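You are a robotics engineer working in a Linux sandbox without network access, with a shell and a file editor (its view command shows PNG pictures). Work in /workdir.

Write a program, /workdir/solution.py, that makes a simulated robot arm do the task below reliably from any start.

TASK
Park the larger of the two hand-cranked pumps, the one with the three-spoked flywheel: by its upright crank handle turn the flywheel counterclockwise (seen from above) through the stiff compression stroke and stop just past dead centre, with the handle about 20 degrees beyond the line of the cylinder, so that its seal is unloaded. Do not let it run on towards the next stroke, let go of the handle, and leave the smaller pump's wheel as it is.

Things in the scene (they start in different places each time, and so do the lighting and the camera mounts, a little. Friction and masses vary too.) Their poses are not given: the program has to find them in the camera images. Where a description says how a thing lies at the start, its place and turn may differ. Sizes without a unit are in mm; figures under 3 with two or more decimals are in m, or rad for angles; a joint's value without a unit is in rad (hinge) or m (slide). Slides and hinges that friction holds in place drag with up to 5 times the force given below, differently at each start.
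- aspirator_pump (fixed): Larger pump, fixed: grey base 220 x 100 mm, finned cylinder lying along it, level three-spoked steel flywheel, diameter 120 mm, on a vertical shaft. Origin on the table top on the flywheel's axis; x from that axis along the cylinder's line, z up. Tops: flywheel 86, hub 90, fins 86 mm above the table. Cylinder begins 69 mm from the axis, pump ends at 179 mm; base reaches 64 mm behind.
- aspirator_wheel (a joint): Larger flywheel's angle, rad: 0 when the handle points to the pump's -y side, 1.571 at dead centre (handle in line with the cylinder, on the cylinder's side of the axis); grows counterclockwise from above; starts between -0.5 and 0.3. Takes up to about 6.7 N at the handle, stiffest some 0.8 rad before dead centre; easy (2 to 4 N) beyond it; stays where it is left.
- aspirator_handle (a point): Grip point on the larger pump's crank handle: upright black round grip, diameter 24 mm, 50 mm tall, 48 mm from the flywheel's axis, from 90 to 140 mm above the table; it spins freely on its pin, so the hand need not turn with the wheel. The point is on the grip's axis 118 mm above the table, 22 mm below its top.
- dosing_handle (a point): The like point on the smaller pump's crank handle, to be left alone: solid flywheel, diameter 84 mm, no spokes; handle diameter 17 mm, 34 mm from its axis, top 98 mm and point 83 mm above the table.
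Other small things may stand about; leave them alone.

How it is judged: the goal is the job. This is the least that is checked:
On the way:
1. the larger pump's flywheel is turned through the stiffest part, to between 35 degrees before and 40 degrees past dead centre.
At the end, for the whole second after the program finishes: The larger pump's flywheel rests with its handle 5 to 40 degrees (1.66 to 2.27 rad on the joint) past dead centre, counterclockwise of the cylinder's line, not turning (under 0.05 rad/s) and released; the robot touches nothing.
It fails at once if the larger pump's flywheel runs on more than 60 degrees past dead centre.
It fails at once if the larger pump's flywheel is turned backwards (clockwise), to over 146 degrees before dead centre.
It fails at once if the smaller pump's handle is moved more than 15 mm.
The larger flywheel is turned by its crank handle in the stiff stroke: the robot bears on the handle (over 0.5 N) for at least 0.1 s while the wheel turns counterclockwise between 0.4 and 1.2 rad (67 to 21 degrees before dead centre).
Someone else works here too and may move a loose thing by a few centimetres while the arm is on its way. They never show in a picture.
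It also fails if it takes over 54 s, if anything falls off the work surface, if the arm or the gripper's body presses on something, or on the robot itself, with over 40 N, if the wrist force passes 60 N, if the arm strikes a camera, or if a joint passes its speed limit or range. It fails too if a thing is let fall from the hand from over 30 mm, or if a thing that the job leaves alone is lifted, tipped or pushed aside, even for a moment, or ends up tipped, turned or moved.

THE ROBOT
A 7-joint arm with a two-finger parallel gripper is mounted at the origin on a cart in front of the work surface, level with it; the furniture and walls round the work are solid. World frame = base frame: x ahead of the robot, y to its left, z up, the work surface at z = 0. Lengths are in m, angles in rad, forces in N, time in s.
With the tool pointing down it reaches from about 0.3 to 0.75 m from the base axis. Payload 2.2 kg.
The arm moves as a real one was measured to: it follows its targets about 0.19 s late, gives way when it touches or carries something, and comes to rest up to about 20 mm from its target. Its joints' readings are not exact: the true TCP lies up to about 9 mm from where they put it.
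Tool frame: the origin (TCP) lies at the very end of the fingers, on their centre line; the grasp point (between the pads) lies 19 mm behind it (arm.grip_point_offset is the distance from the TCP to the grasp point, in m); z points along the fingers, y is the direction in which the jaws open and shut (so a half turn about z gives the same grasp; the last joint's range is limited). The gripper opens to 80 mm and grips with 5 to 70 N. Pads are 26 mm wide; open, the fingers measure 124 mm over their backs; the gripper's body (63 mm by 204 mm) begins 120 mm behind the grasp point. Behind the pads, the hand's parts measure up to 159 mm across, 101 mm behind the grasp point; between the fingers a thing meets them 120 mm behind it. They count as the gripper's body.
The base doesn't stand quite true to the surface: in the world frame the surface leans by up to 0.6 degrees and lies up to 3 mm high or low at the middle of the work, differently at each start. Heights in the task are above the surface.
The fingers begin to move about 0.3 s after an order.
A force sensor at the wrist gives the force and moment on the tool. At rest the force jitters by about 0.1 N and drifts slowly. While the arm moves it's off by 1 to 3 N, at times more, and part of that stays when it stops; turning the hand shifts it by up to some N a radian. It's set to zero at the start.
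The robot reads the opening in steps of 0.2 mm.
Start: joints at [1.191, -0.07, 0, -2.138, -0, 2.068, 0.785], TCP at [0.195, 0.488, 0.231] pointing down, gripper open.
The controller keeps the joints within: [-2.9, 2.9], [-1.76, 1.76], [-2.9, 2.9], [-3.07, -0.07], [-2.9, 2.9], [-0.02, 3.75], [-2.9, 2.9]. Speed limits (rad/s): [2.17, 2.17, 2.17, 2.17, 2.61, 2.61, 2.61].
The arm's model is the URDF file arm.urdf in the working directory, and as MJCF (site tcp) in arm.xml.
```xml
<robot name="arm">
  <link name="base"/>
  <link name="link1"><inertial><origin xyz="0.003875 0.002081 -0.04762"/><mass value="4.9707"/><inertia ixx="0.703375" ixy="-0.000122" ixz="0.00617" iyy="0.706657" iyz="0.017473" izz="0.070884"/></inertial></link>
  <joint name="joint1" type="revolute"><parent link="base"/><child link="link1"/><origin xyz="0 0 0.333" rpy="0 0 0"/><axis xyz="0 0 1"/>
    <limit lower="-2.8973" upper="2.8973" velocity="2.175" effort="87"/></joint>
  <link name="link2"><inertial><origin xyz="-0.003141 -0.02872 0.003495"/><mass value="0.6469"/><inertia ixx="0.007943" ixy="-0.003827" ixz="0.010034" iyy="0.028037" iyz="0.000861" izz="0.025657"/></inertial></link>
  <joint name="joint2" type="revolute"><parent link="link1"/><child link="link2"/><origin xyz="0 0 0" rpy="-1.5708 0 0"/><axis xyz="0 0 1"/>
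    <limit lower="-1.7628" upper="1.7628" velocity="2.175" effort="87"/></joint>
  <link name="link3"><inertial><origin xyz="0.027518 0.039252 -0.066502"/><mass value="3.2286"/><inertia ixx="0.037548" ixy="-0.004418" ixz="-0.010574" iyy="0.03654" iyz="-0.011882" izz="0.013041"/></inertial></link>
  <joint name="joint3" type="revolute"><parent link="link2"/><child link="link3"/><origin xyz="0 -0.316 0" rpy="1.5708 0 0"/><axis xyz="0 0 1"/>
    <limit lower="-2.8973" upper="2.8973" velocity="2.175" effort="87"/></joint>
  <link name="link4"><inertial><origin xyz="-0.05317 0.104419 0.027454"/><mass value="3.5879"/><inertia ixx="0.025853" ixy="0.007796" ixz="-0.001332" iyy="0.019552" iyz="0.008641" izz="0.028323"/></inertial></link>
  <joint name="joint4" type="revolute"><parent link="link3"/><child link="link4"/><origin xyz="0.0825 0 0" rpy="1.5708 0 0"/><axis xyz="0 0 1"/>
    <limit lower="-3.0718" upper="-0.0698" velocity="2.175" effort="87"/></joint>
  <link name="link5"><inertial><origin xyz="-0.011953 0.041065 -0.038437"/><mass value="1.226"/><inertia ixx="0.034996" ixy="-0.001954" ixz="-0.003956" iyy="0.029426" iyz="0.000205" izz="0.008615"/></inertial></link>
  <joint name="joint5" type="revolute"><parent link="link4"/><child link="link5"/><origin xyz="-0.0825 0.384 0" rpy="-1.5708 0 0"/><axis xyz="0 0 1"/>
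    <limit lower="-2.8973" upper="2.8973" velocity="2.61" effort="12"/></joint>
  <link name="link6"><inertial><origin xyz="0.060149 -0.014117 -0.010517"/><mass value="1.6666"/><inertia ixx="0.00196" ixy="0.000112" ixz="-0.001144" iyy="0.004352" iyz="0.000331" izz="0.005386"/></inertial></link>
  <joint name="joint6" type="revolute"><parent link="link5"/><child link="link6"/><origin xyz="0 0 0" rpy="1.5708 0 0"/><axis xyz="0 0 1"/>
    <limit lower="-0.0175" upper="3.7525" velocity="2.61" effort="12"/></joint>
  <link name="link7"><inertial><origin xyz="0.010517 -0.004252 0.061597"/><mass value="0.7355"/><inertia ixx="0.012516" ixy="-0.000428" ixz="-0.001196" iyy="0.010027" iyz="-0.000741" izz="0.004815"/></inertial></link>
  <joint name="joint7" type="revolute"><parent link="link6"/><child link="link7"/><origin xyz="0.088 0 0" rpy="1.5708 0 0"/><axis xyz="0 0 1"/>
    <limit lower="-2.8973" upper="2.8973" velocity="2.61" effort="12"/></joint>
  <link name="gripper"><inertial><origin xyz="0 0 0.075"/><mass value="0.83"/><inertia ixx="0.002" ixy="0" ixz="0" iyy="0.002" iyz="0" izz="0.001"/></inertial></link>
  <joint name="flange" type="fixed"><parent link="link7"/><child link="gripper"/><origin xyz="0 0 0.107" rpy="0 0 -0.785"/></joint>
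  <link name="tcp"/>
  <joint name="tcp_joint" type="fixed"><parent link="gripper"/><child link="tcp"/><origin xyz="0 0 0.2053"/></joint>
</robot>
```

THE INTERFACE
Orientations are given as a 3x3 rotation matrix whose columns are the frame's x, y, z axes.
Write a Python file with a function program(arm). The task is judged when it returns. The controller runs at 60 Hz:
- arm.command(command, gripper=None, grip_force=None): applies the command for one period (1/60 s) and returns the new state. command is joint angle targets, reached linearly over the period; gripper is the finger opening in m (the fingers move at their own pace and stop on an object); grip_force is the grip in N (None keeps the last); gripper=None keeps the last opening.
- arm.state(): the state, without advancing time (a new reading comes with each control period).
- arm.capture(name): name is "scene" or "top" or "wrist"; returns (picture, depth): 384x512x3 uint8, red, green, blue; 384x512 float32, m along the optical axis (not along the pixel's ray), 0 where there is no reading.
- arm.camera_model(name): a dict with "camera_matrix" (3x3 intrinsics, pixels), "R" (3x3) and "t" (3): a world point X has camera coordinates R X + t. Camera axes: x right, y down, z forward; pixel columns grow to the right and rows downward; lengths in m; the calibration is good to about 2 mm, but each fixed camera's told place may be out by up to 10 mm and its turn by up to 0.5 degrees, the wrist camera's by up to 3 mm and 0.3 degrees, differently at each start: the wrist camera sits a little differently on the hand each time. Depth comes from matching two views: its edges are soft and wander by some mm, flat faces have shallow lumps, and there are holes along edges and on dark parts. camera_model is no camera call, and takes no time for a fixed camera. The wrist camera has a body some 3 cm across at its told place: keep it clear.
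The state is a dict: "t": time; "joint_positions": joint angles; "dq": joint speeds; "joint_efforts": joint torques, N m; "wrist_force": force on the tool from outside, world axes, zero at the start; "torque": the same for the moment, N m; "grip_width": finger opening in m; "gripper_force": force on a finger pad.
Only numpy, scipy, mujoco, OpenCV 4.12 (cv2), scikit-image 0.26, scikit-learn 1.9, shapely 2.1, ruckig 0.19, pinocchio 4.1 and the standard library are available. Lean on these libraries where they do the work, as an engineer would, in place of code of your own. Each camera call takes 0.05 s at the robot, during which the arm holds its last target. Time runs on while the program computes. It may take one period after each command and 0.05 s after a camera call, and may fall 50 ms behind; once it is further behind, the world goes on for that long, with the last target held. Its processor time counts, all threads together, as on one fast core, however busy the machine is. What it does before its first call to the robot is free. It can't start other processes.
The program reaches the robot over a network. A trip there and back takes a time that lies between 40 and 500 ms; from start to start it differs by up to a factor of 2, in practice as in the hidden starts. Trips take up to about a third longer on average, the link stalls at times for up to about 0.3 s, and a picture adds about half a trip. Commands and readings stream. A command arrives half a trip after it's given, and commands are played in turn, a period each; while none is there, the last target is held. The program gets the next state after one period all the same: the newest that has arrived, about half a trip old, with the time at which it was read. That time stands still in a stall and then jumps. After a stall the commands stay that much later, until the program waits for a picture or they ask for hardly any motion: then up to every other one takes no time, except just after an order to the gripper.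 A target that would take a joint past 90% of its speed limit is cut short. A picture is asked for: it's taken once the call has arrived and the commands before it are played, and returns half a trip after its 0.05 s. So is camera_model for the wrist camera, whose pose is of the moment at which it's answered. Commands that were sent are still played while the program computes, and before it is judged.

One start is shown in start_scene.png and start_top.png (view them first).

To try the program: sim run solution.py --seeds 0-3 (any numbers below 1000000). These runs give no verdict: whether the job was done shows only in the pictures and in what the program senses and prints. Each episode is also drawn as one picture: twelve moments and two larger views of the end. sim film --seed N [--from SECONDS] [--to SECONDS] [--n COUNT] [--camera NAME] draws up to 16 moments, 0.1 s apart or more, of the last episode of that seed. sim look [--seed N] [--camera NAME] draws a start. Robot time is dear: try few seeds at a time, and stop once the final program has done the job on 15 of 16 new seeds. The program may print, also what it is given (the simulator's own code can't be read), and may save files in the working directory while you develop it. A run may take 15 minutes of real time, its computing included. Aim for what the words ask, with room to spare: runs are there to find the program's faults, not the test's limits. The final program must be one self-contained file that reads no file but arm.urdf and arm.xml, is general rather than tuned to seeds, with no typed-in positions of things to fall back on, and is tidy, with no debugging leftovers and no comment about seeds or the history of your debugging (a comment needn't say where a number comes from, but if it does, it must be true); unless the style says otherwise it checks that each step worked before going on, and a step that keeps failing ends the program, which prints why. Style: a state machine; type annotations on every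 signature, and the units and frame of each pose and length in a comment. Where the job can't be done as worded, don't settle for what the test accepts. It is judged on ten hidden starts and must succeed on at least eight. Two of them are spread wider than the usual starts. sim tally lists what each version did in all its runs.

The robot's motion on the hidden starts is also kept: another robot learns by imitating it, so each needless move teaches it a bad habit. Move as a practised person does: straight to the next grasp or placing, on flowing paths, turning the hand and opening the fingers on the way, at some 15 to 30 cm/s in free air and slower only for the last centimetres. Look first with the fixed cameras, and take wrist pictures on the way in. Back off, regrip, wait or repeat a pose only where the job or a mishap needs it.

View /workdir/start_scene.png

View /workdir/start_top.png

```bash
cd /workdir; ls -la; cat arm.xml; sim --help; sim run --help; nproc
```

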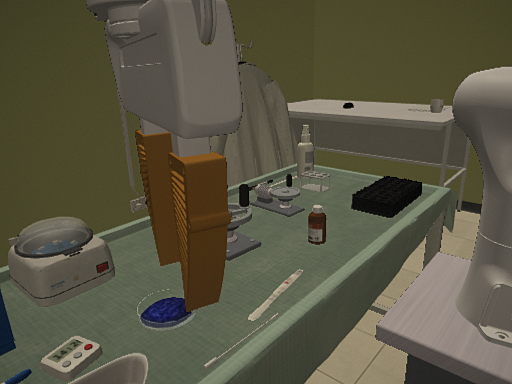

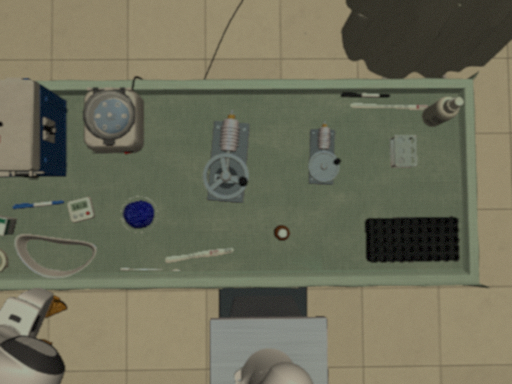

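```text
total 568
drwxr-xr-x  3 agent agent   4096 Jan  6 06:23 .
drwxr-xr-x 23 root  root    4096 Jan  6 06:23 ..
-rw-r--r--  1 agent agent   3568 Jan  1  1970 arm.urdf
-rw-r--r--  1 agent agent   2537 Jan  1  1970 arm.xml
drwxr-xr-x  2 agent agent   4096 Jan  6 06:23 pics
-rw-r--r--  1 agent agent 275833 Jan  1  1970 start_scene.png
-rw-r--r--  1 agent agent 279719 Jan  1  1970 start_top.png
<mujoco model="arm">
  <compiler angle="radian" eulerseq="XYZ"/>
  <worldbody>
    <body name="link1" pos="0 0 0.333" euler="0 0 0">
      <joint name="joint1" axis="0 0 1" range="-2.8973 2.8973" armature="0.161"/>
      <inertial pos="0.003875 0.002081 -0.04762" mass="4.9707" fullinertia="0.703375 0.706657 0.070884 -0.000122 0.00617 0.017473"/>
      <body name="link2" pos="0 0 0" euler="-1.5708 0 0">
        <joint name="joint2" axis="0 0 1" range="-1.7628 1.7628" armature="0.236"/>
        <inertial pos="-0.003141 -0.02872 0.003495" mass="0.6469" fullinertia="0.007943 0.028037 0.025657 -0.003827 0.010034 0.000861"/>
        <body name="link3" pos="0 -0.316 0" euler="1.5708 0 0">
          <joint name="joint3" axis="0 0 1" range="-2.8973 2.8973" armature="0.154"/>
          <inertial pos="0.027518 0.039252 -0.066502" mass="3.2286" fullinertia="0.037548 0.03654 0.013041 -0.004418 -0.010574 -0.011882"/>
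          <body name="link4" pos="0.0825 0 0" euler="1.5708 0 0">
            <joint name="joint4" axis="0 0 1" range="-3.0718 -0.0698" armature="0.104"/>
            <inertial pos="-0.05317 0.104419 0.027454" mass="3.5879" fullinertia="0.025853 0.019552 0.028323 0.007796 -0.001332 0.008641"/>
            <body name="link5" pos="-0.0825 0.384 0" euler="-1.5708 0 0">
              <joint name="joint5" axis="0 0 1" range="-2.8973 2.8973" armature="0.0567"/>
              <inertial pos="-0.011953 0.041065 -0.038437" mass="1.226" fullinertia="0.034996 0.029426 0.008615 -0.001954 -0.003956 0.000205"/>
              <body name="link6" pos="0 0 0" euler="1.5708 0 0">
                <joint name="joint6" axis="0 0 1" range="-0.0175 3.7525" armature="0.0485"/>
                <inertial pos="0.060149 -0.014117 -0.010517" mass="1.6666" fullinertia="0.00196 0.004352 0.005386 0.000112 -0.001144 0.000331"/>
                <body name="link7" pos="0.088 0 0" euler="1.5708 0 0">
                  <joint name="joint7" axis="0 0 1" range="-2.8973 2.8973" armature="0.033"/>
                  <inertial pos="0.010517 -0.004252 0.061597" mass="0.7355" fullinertia="0.012516 0.010027 0.004815 -0.000428 -0.001196 -0.000741"/>
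                  <body name="gripper" pos="0 0 0.107" euler="0 0 -0.785">
                    <inertial pos="0 0 0.075" mass="0.83" diaginertia="0.002 0.002 0.001"/>
                    <site name="tcp" pos="0 0 0.2053"/>
                  </body>
                </body>
              </body>
            </body>
          </body>
        </body>
      </body>
    </body>
  </worldbody>
</mujoco>usage: sim [-h] {run,look,film,tally} ...

positional arguments:
  {run,look,film,tally}

options:
  -h, --help            show this help message and exit
usage: sim run [-h] [--seeds SEEDS] [--film] program

positional arguments:
  program

options:
  -h, --help     show this help message and exit
  --seeds SEEDS
  --film
4
```

```bash
cd /workdir; sim look --help; sim film --help; for s in 1 2 3 4 5 6; do sim look --seed $s --camera top; done; sim look --seed 1 --camera wrist;  sim look --seed 1; ls pics
```

```text
usage: sim look [-h] [--seed SEED] [--camera CAMERA]

options:
  -h, --help       show this help message and exit
  --seed SEED
  --camera CAMERA
usage: sim film [-h] [--seed SEED] [--from START] [--to STOP] [--n N]
                [--camera CAMERA]

options:
  -h, --help       show this help message and exit
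  --seed SEED
  --from START
  --to STOP
  --n N
  --camera CAMERA
picture: /workdir/pics/look_1.png
picture: /workdir/pics/look_2.png
picture: /workdir/pics/look_3.png
picture: /workdir/pics/look_4.png
picture: /workdir/pics/look_5.png
picture: /workdir/pics/look_6.png
picture: /workdir/pics/look_7.png
picture: /workdir/pics/look_8.png
look_1.png
look_2.png
look_3.png
look_4.png
look_5.png
look_6.png
look_7.png
look_8.png
```

```bash
cd /workdir; python -c "
import cv2,numpy as np
ims=[cv2.imread(f'pics/look_{i}.png') for i in range(1,9)]
print([i.shape for i in ims])
ims=[cv2.resize(i,(512,384)) for i in ims]
cv2.imwrite('pics/m.png',np.vstack([np.hstack(ims[:3]),np.hstack(ims[3:6]),np.hstack(ims[6:]+[ims[0]*0])]))"
```

View /workdir/pics/m.png

```text
[(384, 512, 3), (384, 512, 3), (384, 512, 3), (384, 512, 3), (384, 512, 3), (384, 512, 3), (384, 512, 3), (384, 512, 3)]
```

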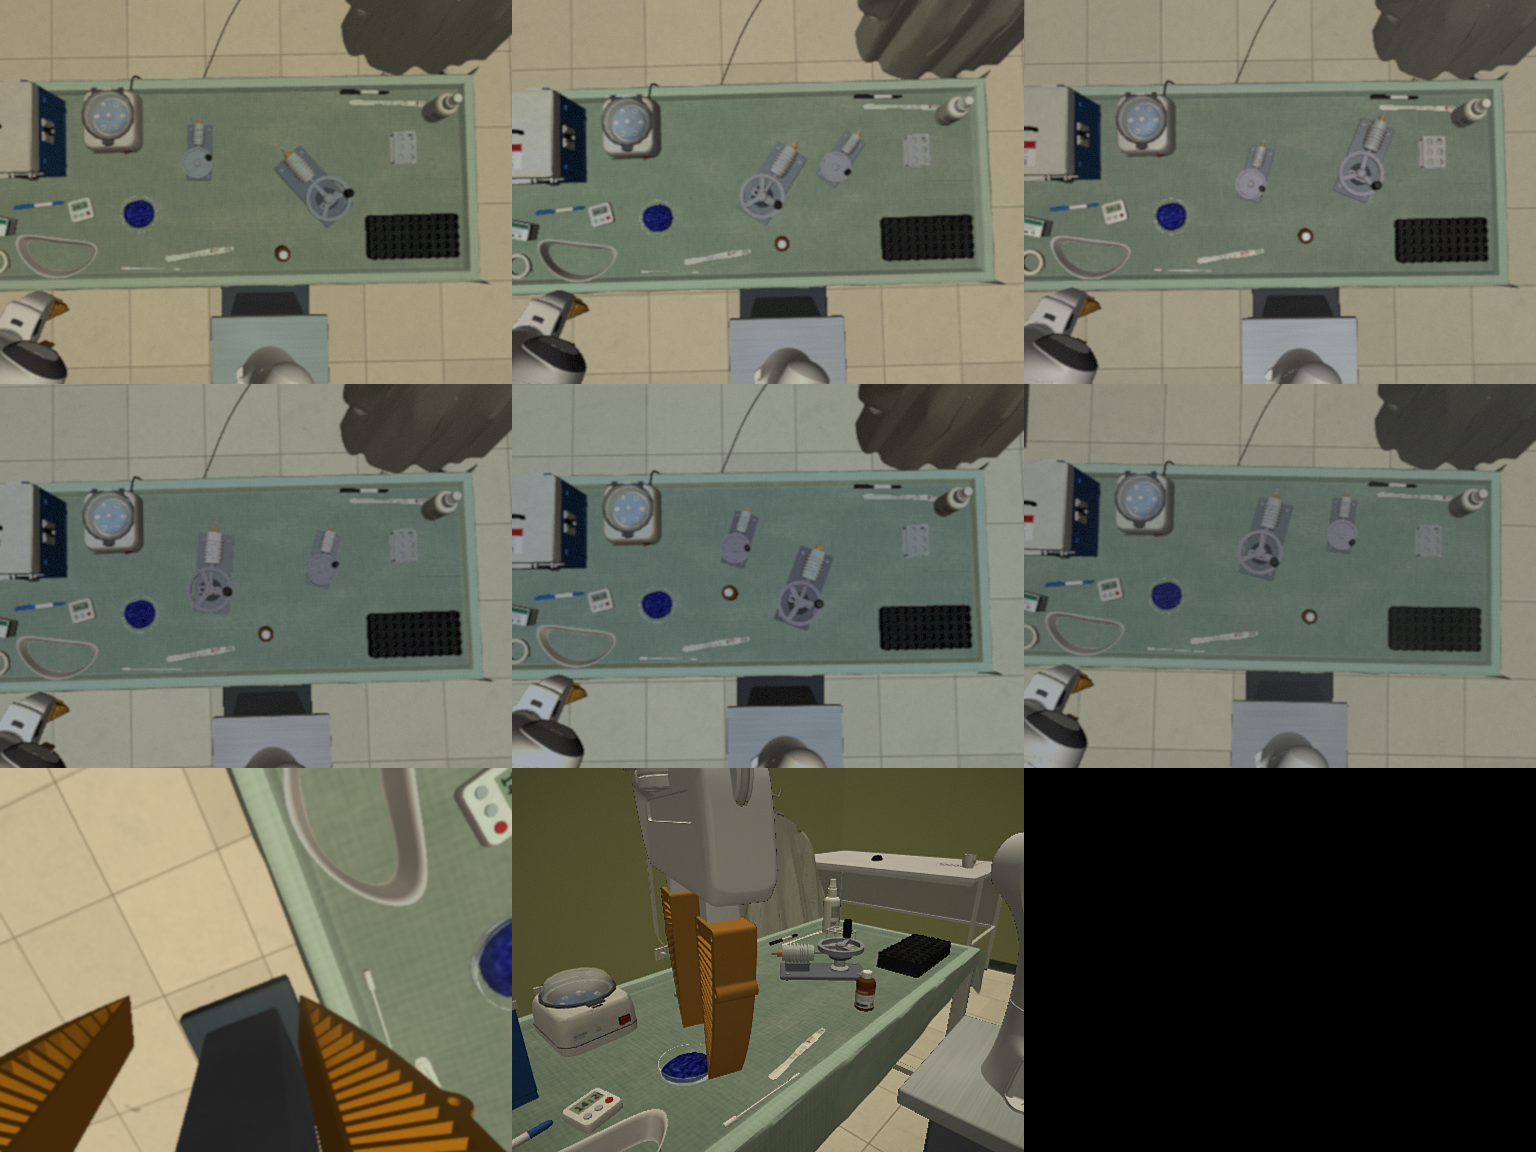

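```bash
cd /workdir; mkdir -p data; cat > cap.py <<'E'
import pickle,time,numpy as np,os
def program(arm):
    d={}
    s=arm.state(); print(s)
    for n in ("top","scene","wrist"):
        d[n]=(arm.capture(n),arm.camera_model(n)); print(n,arm.state()['t'])
    d['top2']=(arm.capture('top'),arm.camera_model('top'))
    d['s']=arm.state()
    print(d['top'][1],d['scene'][1],d['wrist'][1])
    pickle.dump(d,open(f'data/cap_{time.time_ns()}.pkl','wb'))
E
sim run cap.py --seeds 0-5; ls data pics
```

```text
seed 0: ran (3.09 s)
  peaks (forces smoothed over 0.04 s; joint_speed as a share of its limit): {'wrist_N': 0.03, 'joint_speed': 0.0}
  printed:
    {'t': 0.0, 'joint_positions': array([ 1.19099883e+00, -6.58063354e-02,  2.31528010e-06, -2.13748388e+00,
           -6.53538656e-07,  2.06803786e+00,  7.85002354e-01]), 'dq': array([-6.89009718e-04, -8.06479095e-04, -6.25733160e-04, -6.81963974e-04,
            1.41467849e-04,  8.25105243e-04,  7.23959554e-05]), 'joint_efforts': array([ -0.06842511, -28.78128581,  -0.11562083,  22.94163436,
             0.56405769,   2.47831599,  -0.07363348]), 'wrist_force': array([0., 0., 0.]), 'torque': array([-0.00177949, -0.00115104, -0.00267663]), 'gripper_force': 0.0, 'grip_width': 0.080445}
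    top 0.2667
    scene 0.6833
    wrist 1.3083
    {'camera_matrix': array([[512.07744228,   0.        , 261.04029517],
           [  0.        , 512.07744228, 191.40606393],
           [  0.        ,   0.        ,   1.        ]]), 'R': array([[-1.56866882e-04, -9.99990485e-01, -4.35951823e-03],
           [-9.98279264e-01,  4.12231562e-04, -5.86373702e-02],
           [ 5.86386094e-02,  4.34281839e-03, -9.98269830e-01]]), 't': array([0.04068451, 0.52222683, 1.38385101])} {'camera_matrix': array([[387.53631071,   0.        , 260.67435828],
           [  0.        , 387.53631071, 189.31610857],
           [  0.        ,   0.        ,   1.        ]]), 'R': array([[-0.76854137, -0.63915962, -0.02862061],
           [-0.20958126,  0.29376695, -0.93261818],
           [ 0.60449968, -0.71075731, -0.35972793]]), 't': array([0.37596514, 0.18678647, 0.6293418 ])} {'camera_matrix': array([[415.62221049,   0.        , 252.80116794],
           [  0.        , 415.62221049, 190.76486718],
           [  0.        ,   0.        ,   1.        ]]), 'R': array([[ 9.28473227e-01, -3.71399245e-01,  2.60299011e-04],
           [-3.56285252e-01, -8.90490916e-01,  2.82996022e-01],
           [-1.04872715e-01, -2.62846971e-01, -9.59121047e-01]]), 't': array([-0.01531495,  0.46727913,  0.57006393])}
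seed 1: ran (2.8 s)
  peaks (forces smoothed over 0.04 s; joint_speed as a share of its limit): {'wrist_N': 0.04, 'joint_speed': 0.0}
  printed:
    {'t': 0.0, 'joint_positions': array([ 1.19100024e+00, -6.57863783e-02,  5.64727897e-07, -2.13748067e+00,
           -8.83401581e-07,  2.06804517e+00,  7.84999357e-01]), 'dq': array([-0.00068419, -0.00038891,  0.00051085,  0.00060602,  0.00075985,
            0.00063259,  0.00019269]), 'joint_efforts': array([ -0.22514212, -28.54684974,  -0.27575591,  23.0123156 ,
             0.57011942,   2.50110676,  -0.07363715]), 'wrist_force': array([0., 0., 0.]), 'torque': array([ 0.00264132, -0.00604323,  0.00178795]), 'gripper_force': 0.0, 'grip_width': 0.080445}
    top 0.2167
    scene 0.5583
    wrist 1.0583
    {'camera_matrix': array([[512.07744228,   0.        , 261.04029517],
           [  0.        , 512.07744228, 191.40606393],
           [  0.        ,   0.        ,   1.        ]]), 'R': array([[-0.01913335, -0.99980907,  0.00396614],
           [-0.99947042,  0.01902213, -0.0264013 ],
           [ 0.02632081, -0.00446919, -0.99964356]]), 't': array([0.03687931, 0.48251983, 1.39013611])} {'camera_matrix': array([[387.53631071,   0.        , 260.67435828],
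           [  0.        , 387.53631071, 189.31610857],
           [  0.        ,   0.        ,   1.        ]]), 'R': array([[-7.39732723e-01, -6.72900800e-01,  1.05230766e-04],
           [-2.45116323e-01,  2.69315418e-01, -9.31336241e-01],
           [ 6.26668562e-01, -6.88965688e-01, -3.64160397e-01]]), 't': array([0.41752325, 0.19600535, 0.61923251])} {'camera_matrix': array([[415.62221049,   0.        , 252.80116794],
           [  0.        , 415.62221049, 190.76486718],
           [  0.        ,   0.        ,   1.        ]]), 'R': array([[ 9.28473278e-01, -3.71399117e-01,  2.60601666e-04],
           [-3.56284131e-01, -8.90488231e-01,  2.83005879e-01],
           [-1.04876071e-01, -2.62856245e-01, -9.59118139e-01]]), 't': array([-0.01531648,  0.46727791,  0.57006354])}
seed 2: ran (2.97 s)
  peaks (forces smoothed over 0.04 s; joint_speed as a share of its limit): {'wrist_N': 0.05, 'joint_speed': 0.0}
  printed:
    {'t': 0.0, 'joint_positions': array([ 1.19100234e+00, -6.58089360e-02,  1.38185041e-06, -2.13748474e+00,
           -1.70772353e-06,  2.06804206e+00,  7.85000444e-01]), 'dq': array([ 3.07631373e-04,  8.14942607e-04,  1.66450848e-05, -2.04621084e-04,
            2.82599558e-04,  2.93697076e-04,  2.43938188e-05]), 'joint_efforts': array([ -0.03009715, -28.83234534,  -0.08321251,  22.92695489,
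             0.56627596,   2.47415849,  -0.08170656]), 'wrist_force': array([0., 0., 0.]), 'torque': array([ 0.00066521,  0.00347043, -0.00189013]), 'gripper_force': 0.0, 'grip_width': 0.080445}
    top 0.25
    scene 0.6
    wrist 1.2083
    {'camera_matrix': array([[512.07744228,   0.        , 261.04029517],
           [  0.        , 512.07744228, 191.40606393],
           [  0.        ,   0.        ,   1.        ]]), 'R': array([[-0.03003493, -0.99946916, -0.01262161],
           [-0.9977362 ,  0.03073819, -0.05981331],
           [ 0.06016952,  0.01079655, -0.99812978]]), 't': array([0.04451891, 0.50644403, 1.4061676 ])} {'camera_matrix': array([[387.53631071,   0.        , 260.67435828],
           [  0.        , 387.53631071, 189.31610857],
           [  0.        ,   0.        ,   1.        ]]), 'R': array([[-0.74958568, -0.6618815 , -0.00584696],
           [-0.24067009,  0.28076828, -0.92911091],
           [ 0.61660297, -0.69504104, -0.36975496]]), 't': array([0.37847599, 0.19069823, 0.63036086])} {'camera_matrix': array([[415.62221049,   0.        , 252.80116794],
           [  0.        , 415.62221049, 190.76486718],
           [  0.        ,   0.        ,   1.        ]]), 'R': array([[ 9.28473113e-01, -3.71399529e-01,  2.60036768e-04],
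           [-3.56285697e-01, -8.90491440e-01,  2.82993813e-01],
           [-1.04872208e-01, -2.62844794e-01, -9.59121699e-01]]), 't': array([-0.01531481,  0.46727739,  0.57006647])}
seed 3: ran (3.36 s)
  peaks (forces smoothed over 0.04 s; joint_speed as a share of its limit): {'wrist_N': 0.03, 'joint_speed': 0.0}
  printed:
    {'t': 0.0, 'joint_positions': array([ 1.19100083e+00, -6.58069003e-02, -2.09670432e-07, -2.13748428e+00,
            2.00384887e-06,  2.06804021e+00,  7.85000951e-01]), 'dq': array([ 0.00010382, -0.00027344, -0.00035364, -0.00092212,  0.00023909,
           -0.00057517, -0.00022519]), 'joint_efforts': array([  0.23333168, -28.80930396,   0.18889116,  22.92490846,
             0.57203363,   2.47939684,  -0.07293078]), 'wrist_force': array([0., 0., 0.]), 'torque': array([-0.00175792, -0.00244382, -0.00373703]), 'gripper_force': 0.0, 'grip_width': 0.080445}
    top 0.3083
    scene 0.7667
    wrist 1.475
    {'camera_matrix': array([[512.07744228,   0.        , 261.04029517],
           [  0.        , 512.07744228, 191.40606393],
           [  0.        ,   0.        ,   1.        ]]), 'R': array([[-0.01234033, -0.9999167 , -0.00378152],
           [-0.9985565 ,  0.01252108, -0.05223166],
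           [ 0.05227466,  0.00313151, -0.99862784]]), 't': array([0.03005176, 0.49879567, 1.40190681])} {'camera_matrix': array([[387.53631071,   0.        , 260.67435828],
           [  0.        , 387.53631071, 189.31610857],
           [  0.        ,   0.        ,   1.        ]]), 'R': array([[-0.73830191, -0.67434443,  0.01303377],
           [-0.24432839,  0.24938963, -0.93707441],
           [ 0.62866042, -0.69502835, -0.34888633]]), 't': array([0.39447254, 0.20806184, 0.62618694])} {'camera_matrix': array([[415.62221049,   0.        , 252.80116794],
           [  0.        , 415.62221049, 190.76486718],
           [  0.        ,   0.        ,   1.        ]]), 'R': array([[ 9.28473177e-01, -3.71399369e-01,  2.59957505e-04],
           [-3.56285399e-01, -8.90491200e-01,  2.82994943e-01],
           [-1.04872653e-01, -2.62845832e-01, -9.59121366e-01]]), 't': array([-0.0153146 ,  0.46727814,  0.57006523])}
seed 4: ran (2.9 s)
  peaks (forces smoothed over 0.04 s; joint_speed as a share of its limit): {'wrist_N': 0.04, 'joint_speed': 0.0}
  printed:
    {'t': 0.0, 'joint_positions': array([ 1.19100081e+00, -6.57856403e-02,  7.72590676e-07, -2.13747814e+00,
           -3.77838852e-07,  2.06804434e+00,  7.84997794e-01]), 'dq': array([-0.00031487, -0.00023624, -0.00029469,  0.00016776,  0.00028064,
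           -0.00018864,  0.0001625 ]), 'joint_efforts': array([ -0.14786663, -28.55412197,  -0.20630519,  23.00680167,
             0.56373672,   2.50890472,  -0.08357477]), 'wrist_force': array([0., 0., 0.]), 'torque': array([ 0.00694122, -0.00498547,  0.00745407]), 'gripper_force': 0.0, 'grip_width': 0.080445}
    top 0.25
    scene 0.5833
    wrist 1.1417
    {'camera_matrix': array([[512.07744228,   0.        , 261.04029517],
           [  0.        , 512.07744228, 191.40606393],
           [  0.        ,   0.        ,   1.        ]]), 'R': array([[-0.03500341, -0.99936403,  0.00680449],
           [-0.99779688,  0.03456295, -0.05662855],
           [ 0.05635735, -0.00877169, -0.99837213]]), 't': array([0.04027483, 0.52279994, 1.37285953])} {'camera_matrix': array([[387.53631071,   0.        , 260.67435828],
           [  0.        , 387.53631071, 189.31610857],
           [  0.        ,   0.        ,   1.        ]]), 'R': array([[-0.75209692, -0.65886928,  0.01554011],
           [-0.25974546,  0.27466274, -0.925793  ],
           [ 0.60570827, -0.70032254, -0.3777113 ]]), 't': array([0.39946686, 0.20992197, 0.65112319])} {'camera_matrix': array([[415.62221049,   0.        , 252.80116794],
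           [  0.        , 415.62221049, 190.76486718],
           [  0.        ,   0.        ,   1.        ]]), 'R': array([[ 9.28473363e-01, -3.71398905e-01,  2.60521847e-04],
           [-3.56283856e-01, -8.90488196e-01,  2.83006336e-01],
           [-1.04876252e-01, -2.62856664e-01, -9.59118004e-01]]), 't': array([-0.01531765,  0.46727837,  0.57006387])}
seed 5: ran (2.97 s)
  peaks (forces smoothed over 0.04 s; joint_speed as a share of its limit): {'wrist_N': 0.06, 'joint_speed': 0.0}
  printed:
    {'t': 0.0, 'joint_positions': array([ 1.19100095e+00, -6.58120838e-02,  5.60742971e-07, -2.13748782e+00,
            6.24068501e-07,  2.06803812e+00,  7.84997194e-01]), 'dq': array([-4.32448657e-04, -5.80816953e-04, -1.86367287e-04, -2.45995540e-04,
           -8.77022629e-05, -1.02438328e-03, -2.73206521e-04]), 'joint_efforts': array([ -0.09175837, -28.86111499,  -0.14603302,  22.91062485,
             0.55956688,   2.47062773,  -0.0704241 ]), 'wrist_force': array([0., 0., 0.]), 'torque': array([-0.00058661,  0.00157018,  0.00251701]), 'gripper_force': 0.0, 'grip_width': 0.080445}
    top 0.2333
    scene 0.6
    wrist 1.1917
    {'camera_matrix': array([[512.07744228,   0.        , 261.04029517],
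           [  0.        , 512.07744228, 191.40606393],
           [  0.        ,   0.        ,   1.        ]]), 'R': array([[-0.02299449, -0.99971704, -0.00608965],
           [-0.99732843,  0.02336114, -0.0692117 ],
           [ 0.06933438,  0.0044819 , -0.99758341]]), 't': array([0.03649498, 0.50971567, 1.39621135])} {'camera_matrix': array([[387.53631071,   0.        , 260.67435828],
           [  0.        , 387.53631071, 189.31610857],
           [  0.        ,   0.        ,   1.        ]]), 'R': array([[-0.73882236, -0.67375185, -0.01414068],
           [-0.21154101,  0.25179209, -0.94437871],
           [ 0.63983742, -0.69473677, -0.32855578]]), 't': array([0.41832256, 0.21157677, 0.62397873])} {'camera_matrix': array([[415.62221049,   0.        , 252.80116794],
           [  0.        , 415.62221049, 190.76486718],
           [  0.        ,   0.        ,   1.        ]]), 'R': array([[ 9.28473017e-01, -3.71399770e-01,  2.60177173e-04],
           [-3.56286091e-01, -8.90491650e-01,  2.82992655e-01],
           [-1.04871721e-01, -2.62843742e-01, -9.59122041e-01]]), 't': array([-0.01531382,  0.46727778,  0.57006554])}
6 run
data:
cap_1799216717733306748.pkl
cap_1799216718256570728.pkl
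cap_1799216719188672367.pkl
cap_1799216721426423115.pkl
cap_1799216729358170438.pkl
cap_1799216729549441446.pkl

pics:
look_1.png
look_2.png
look_3.png
look_4.png
look_5.png
look_6.png
look_7.png
look_8.png
m.png
```

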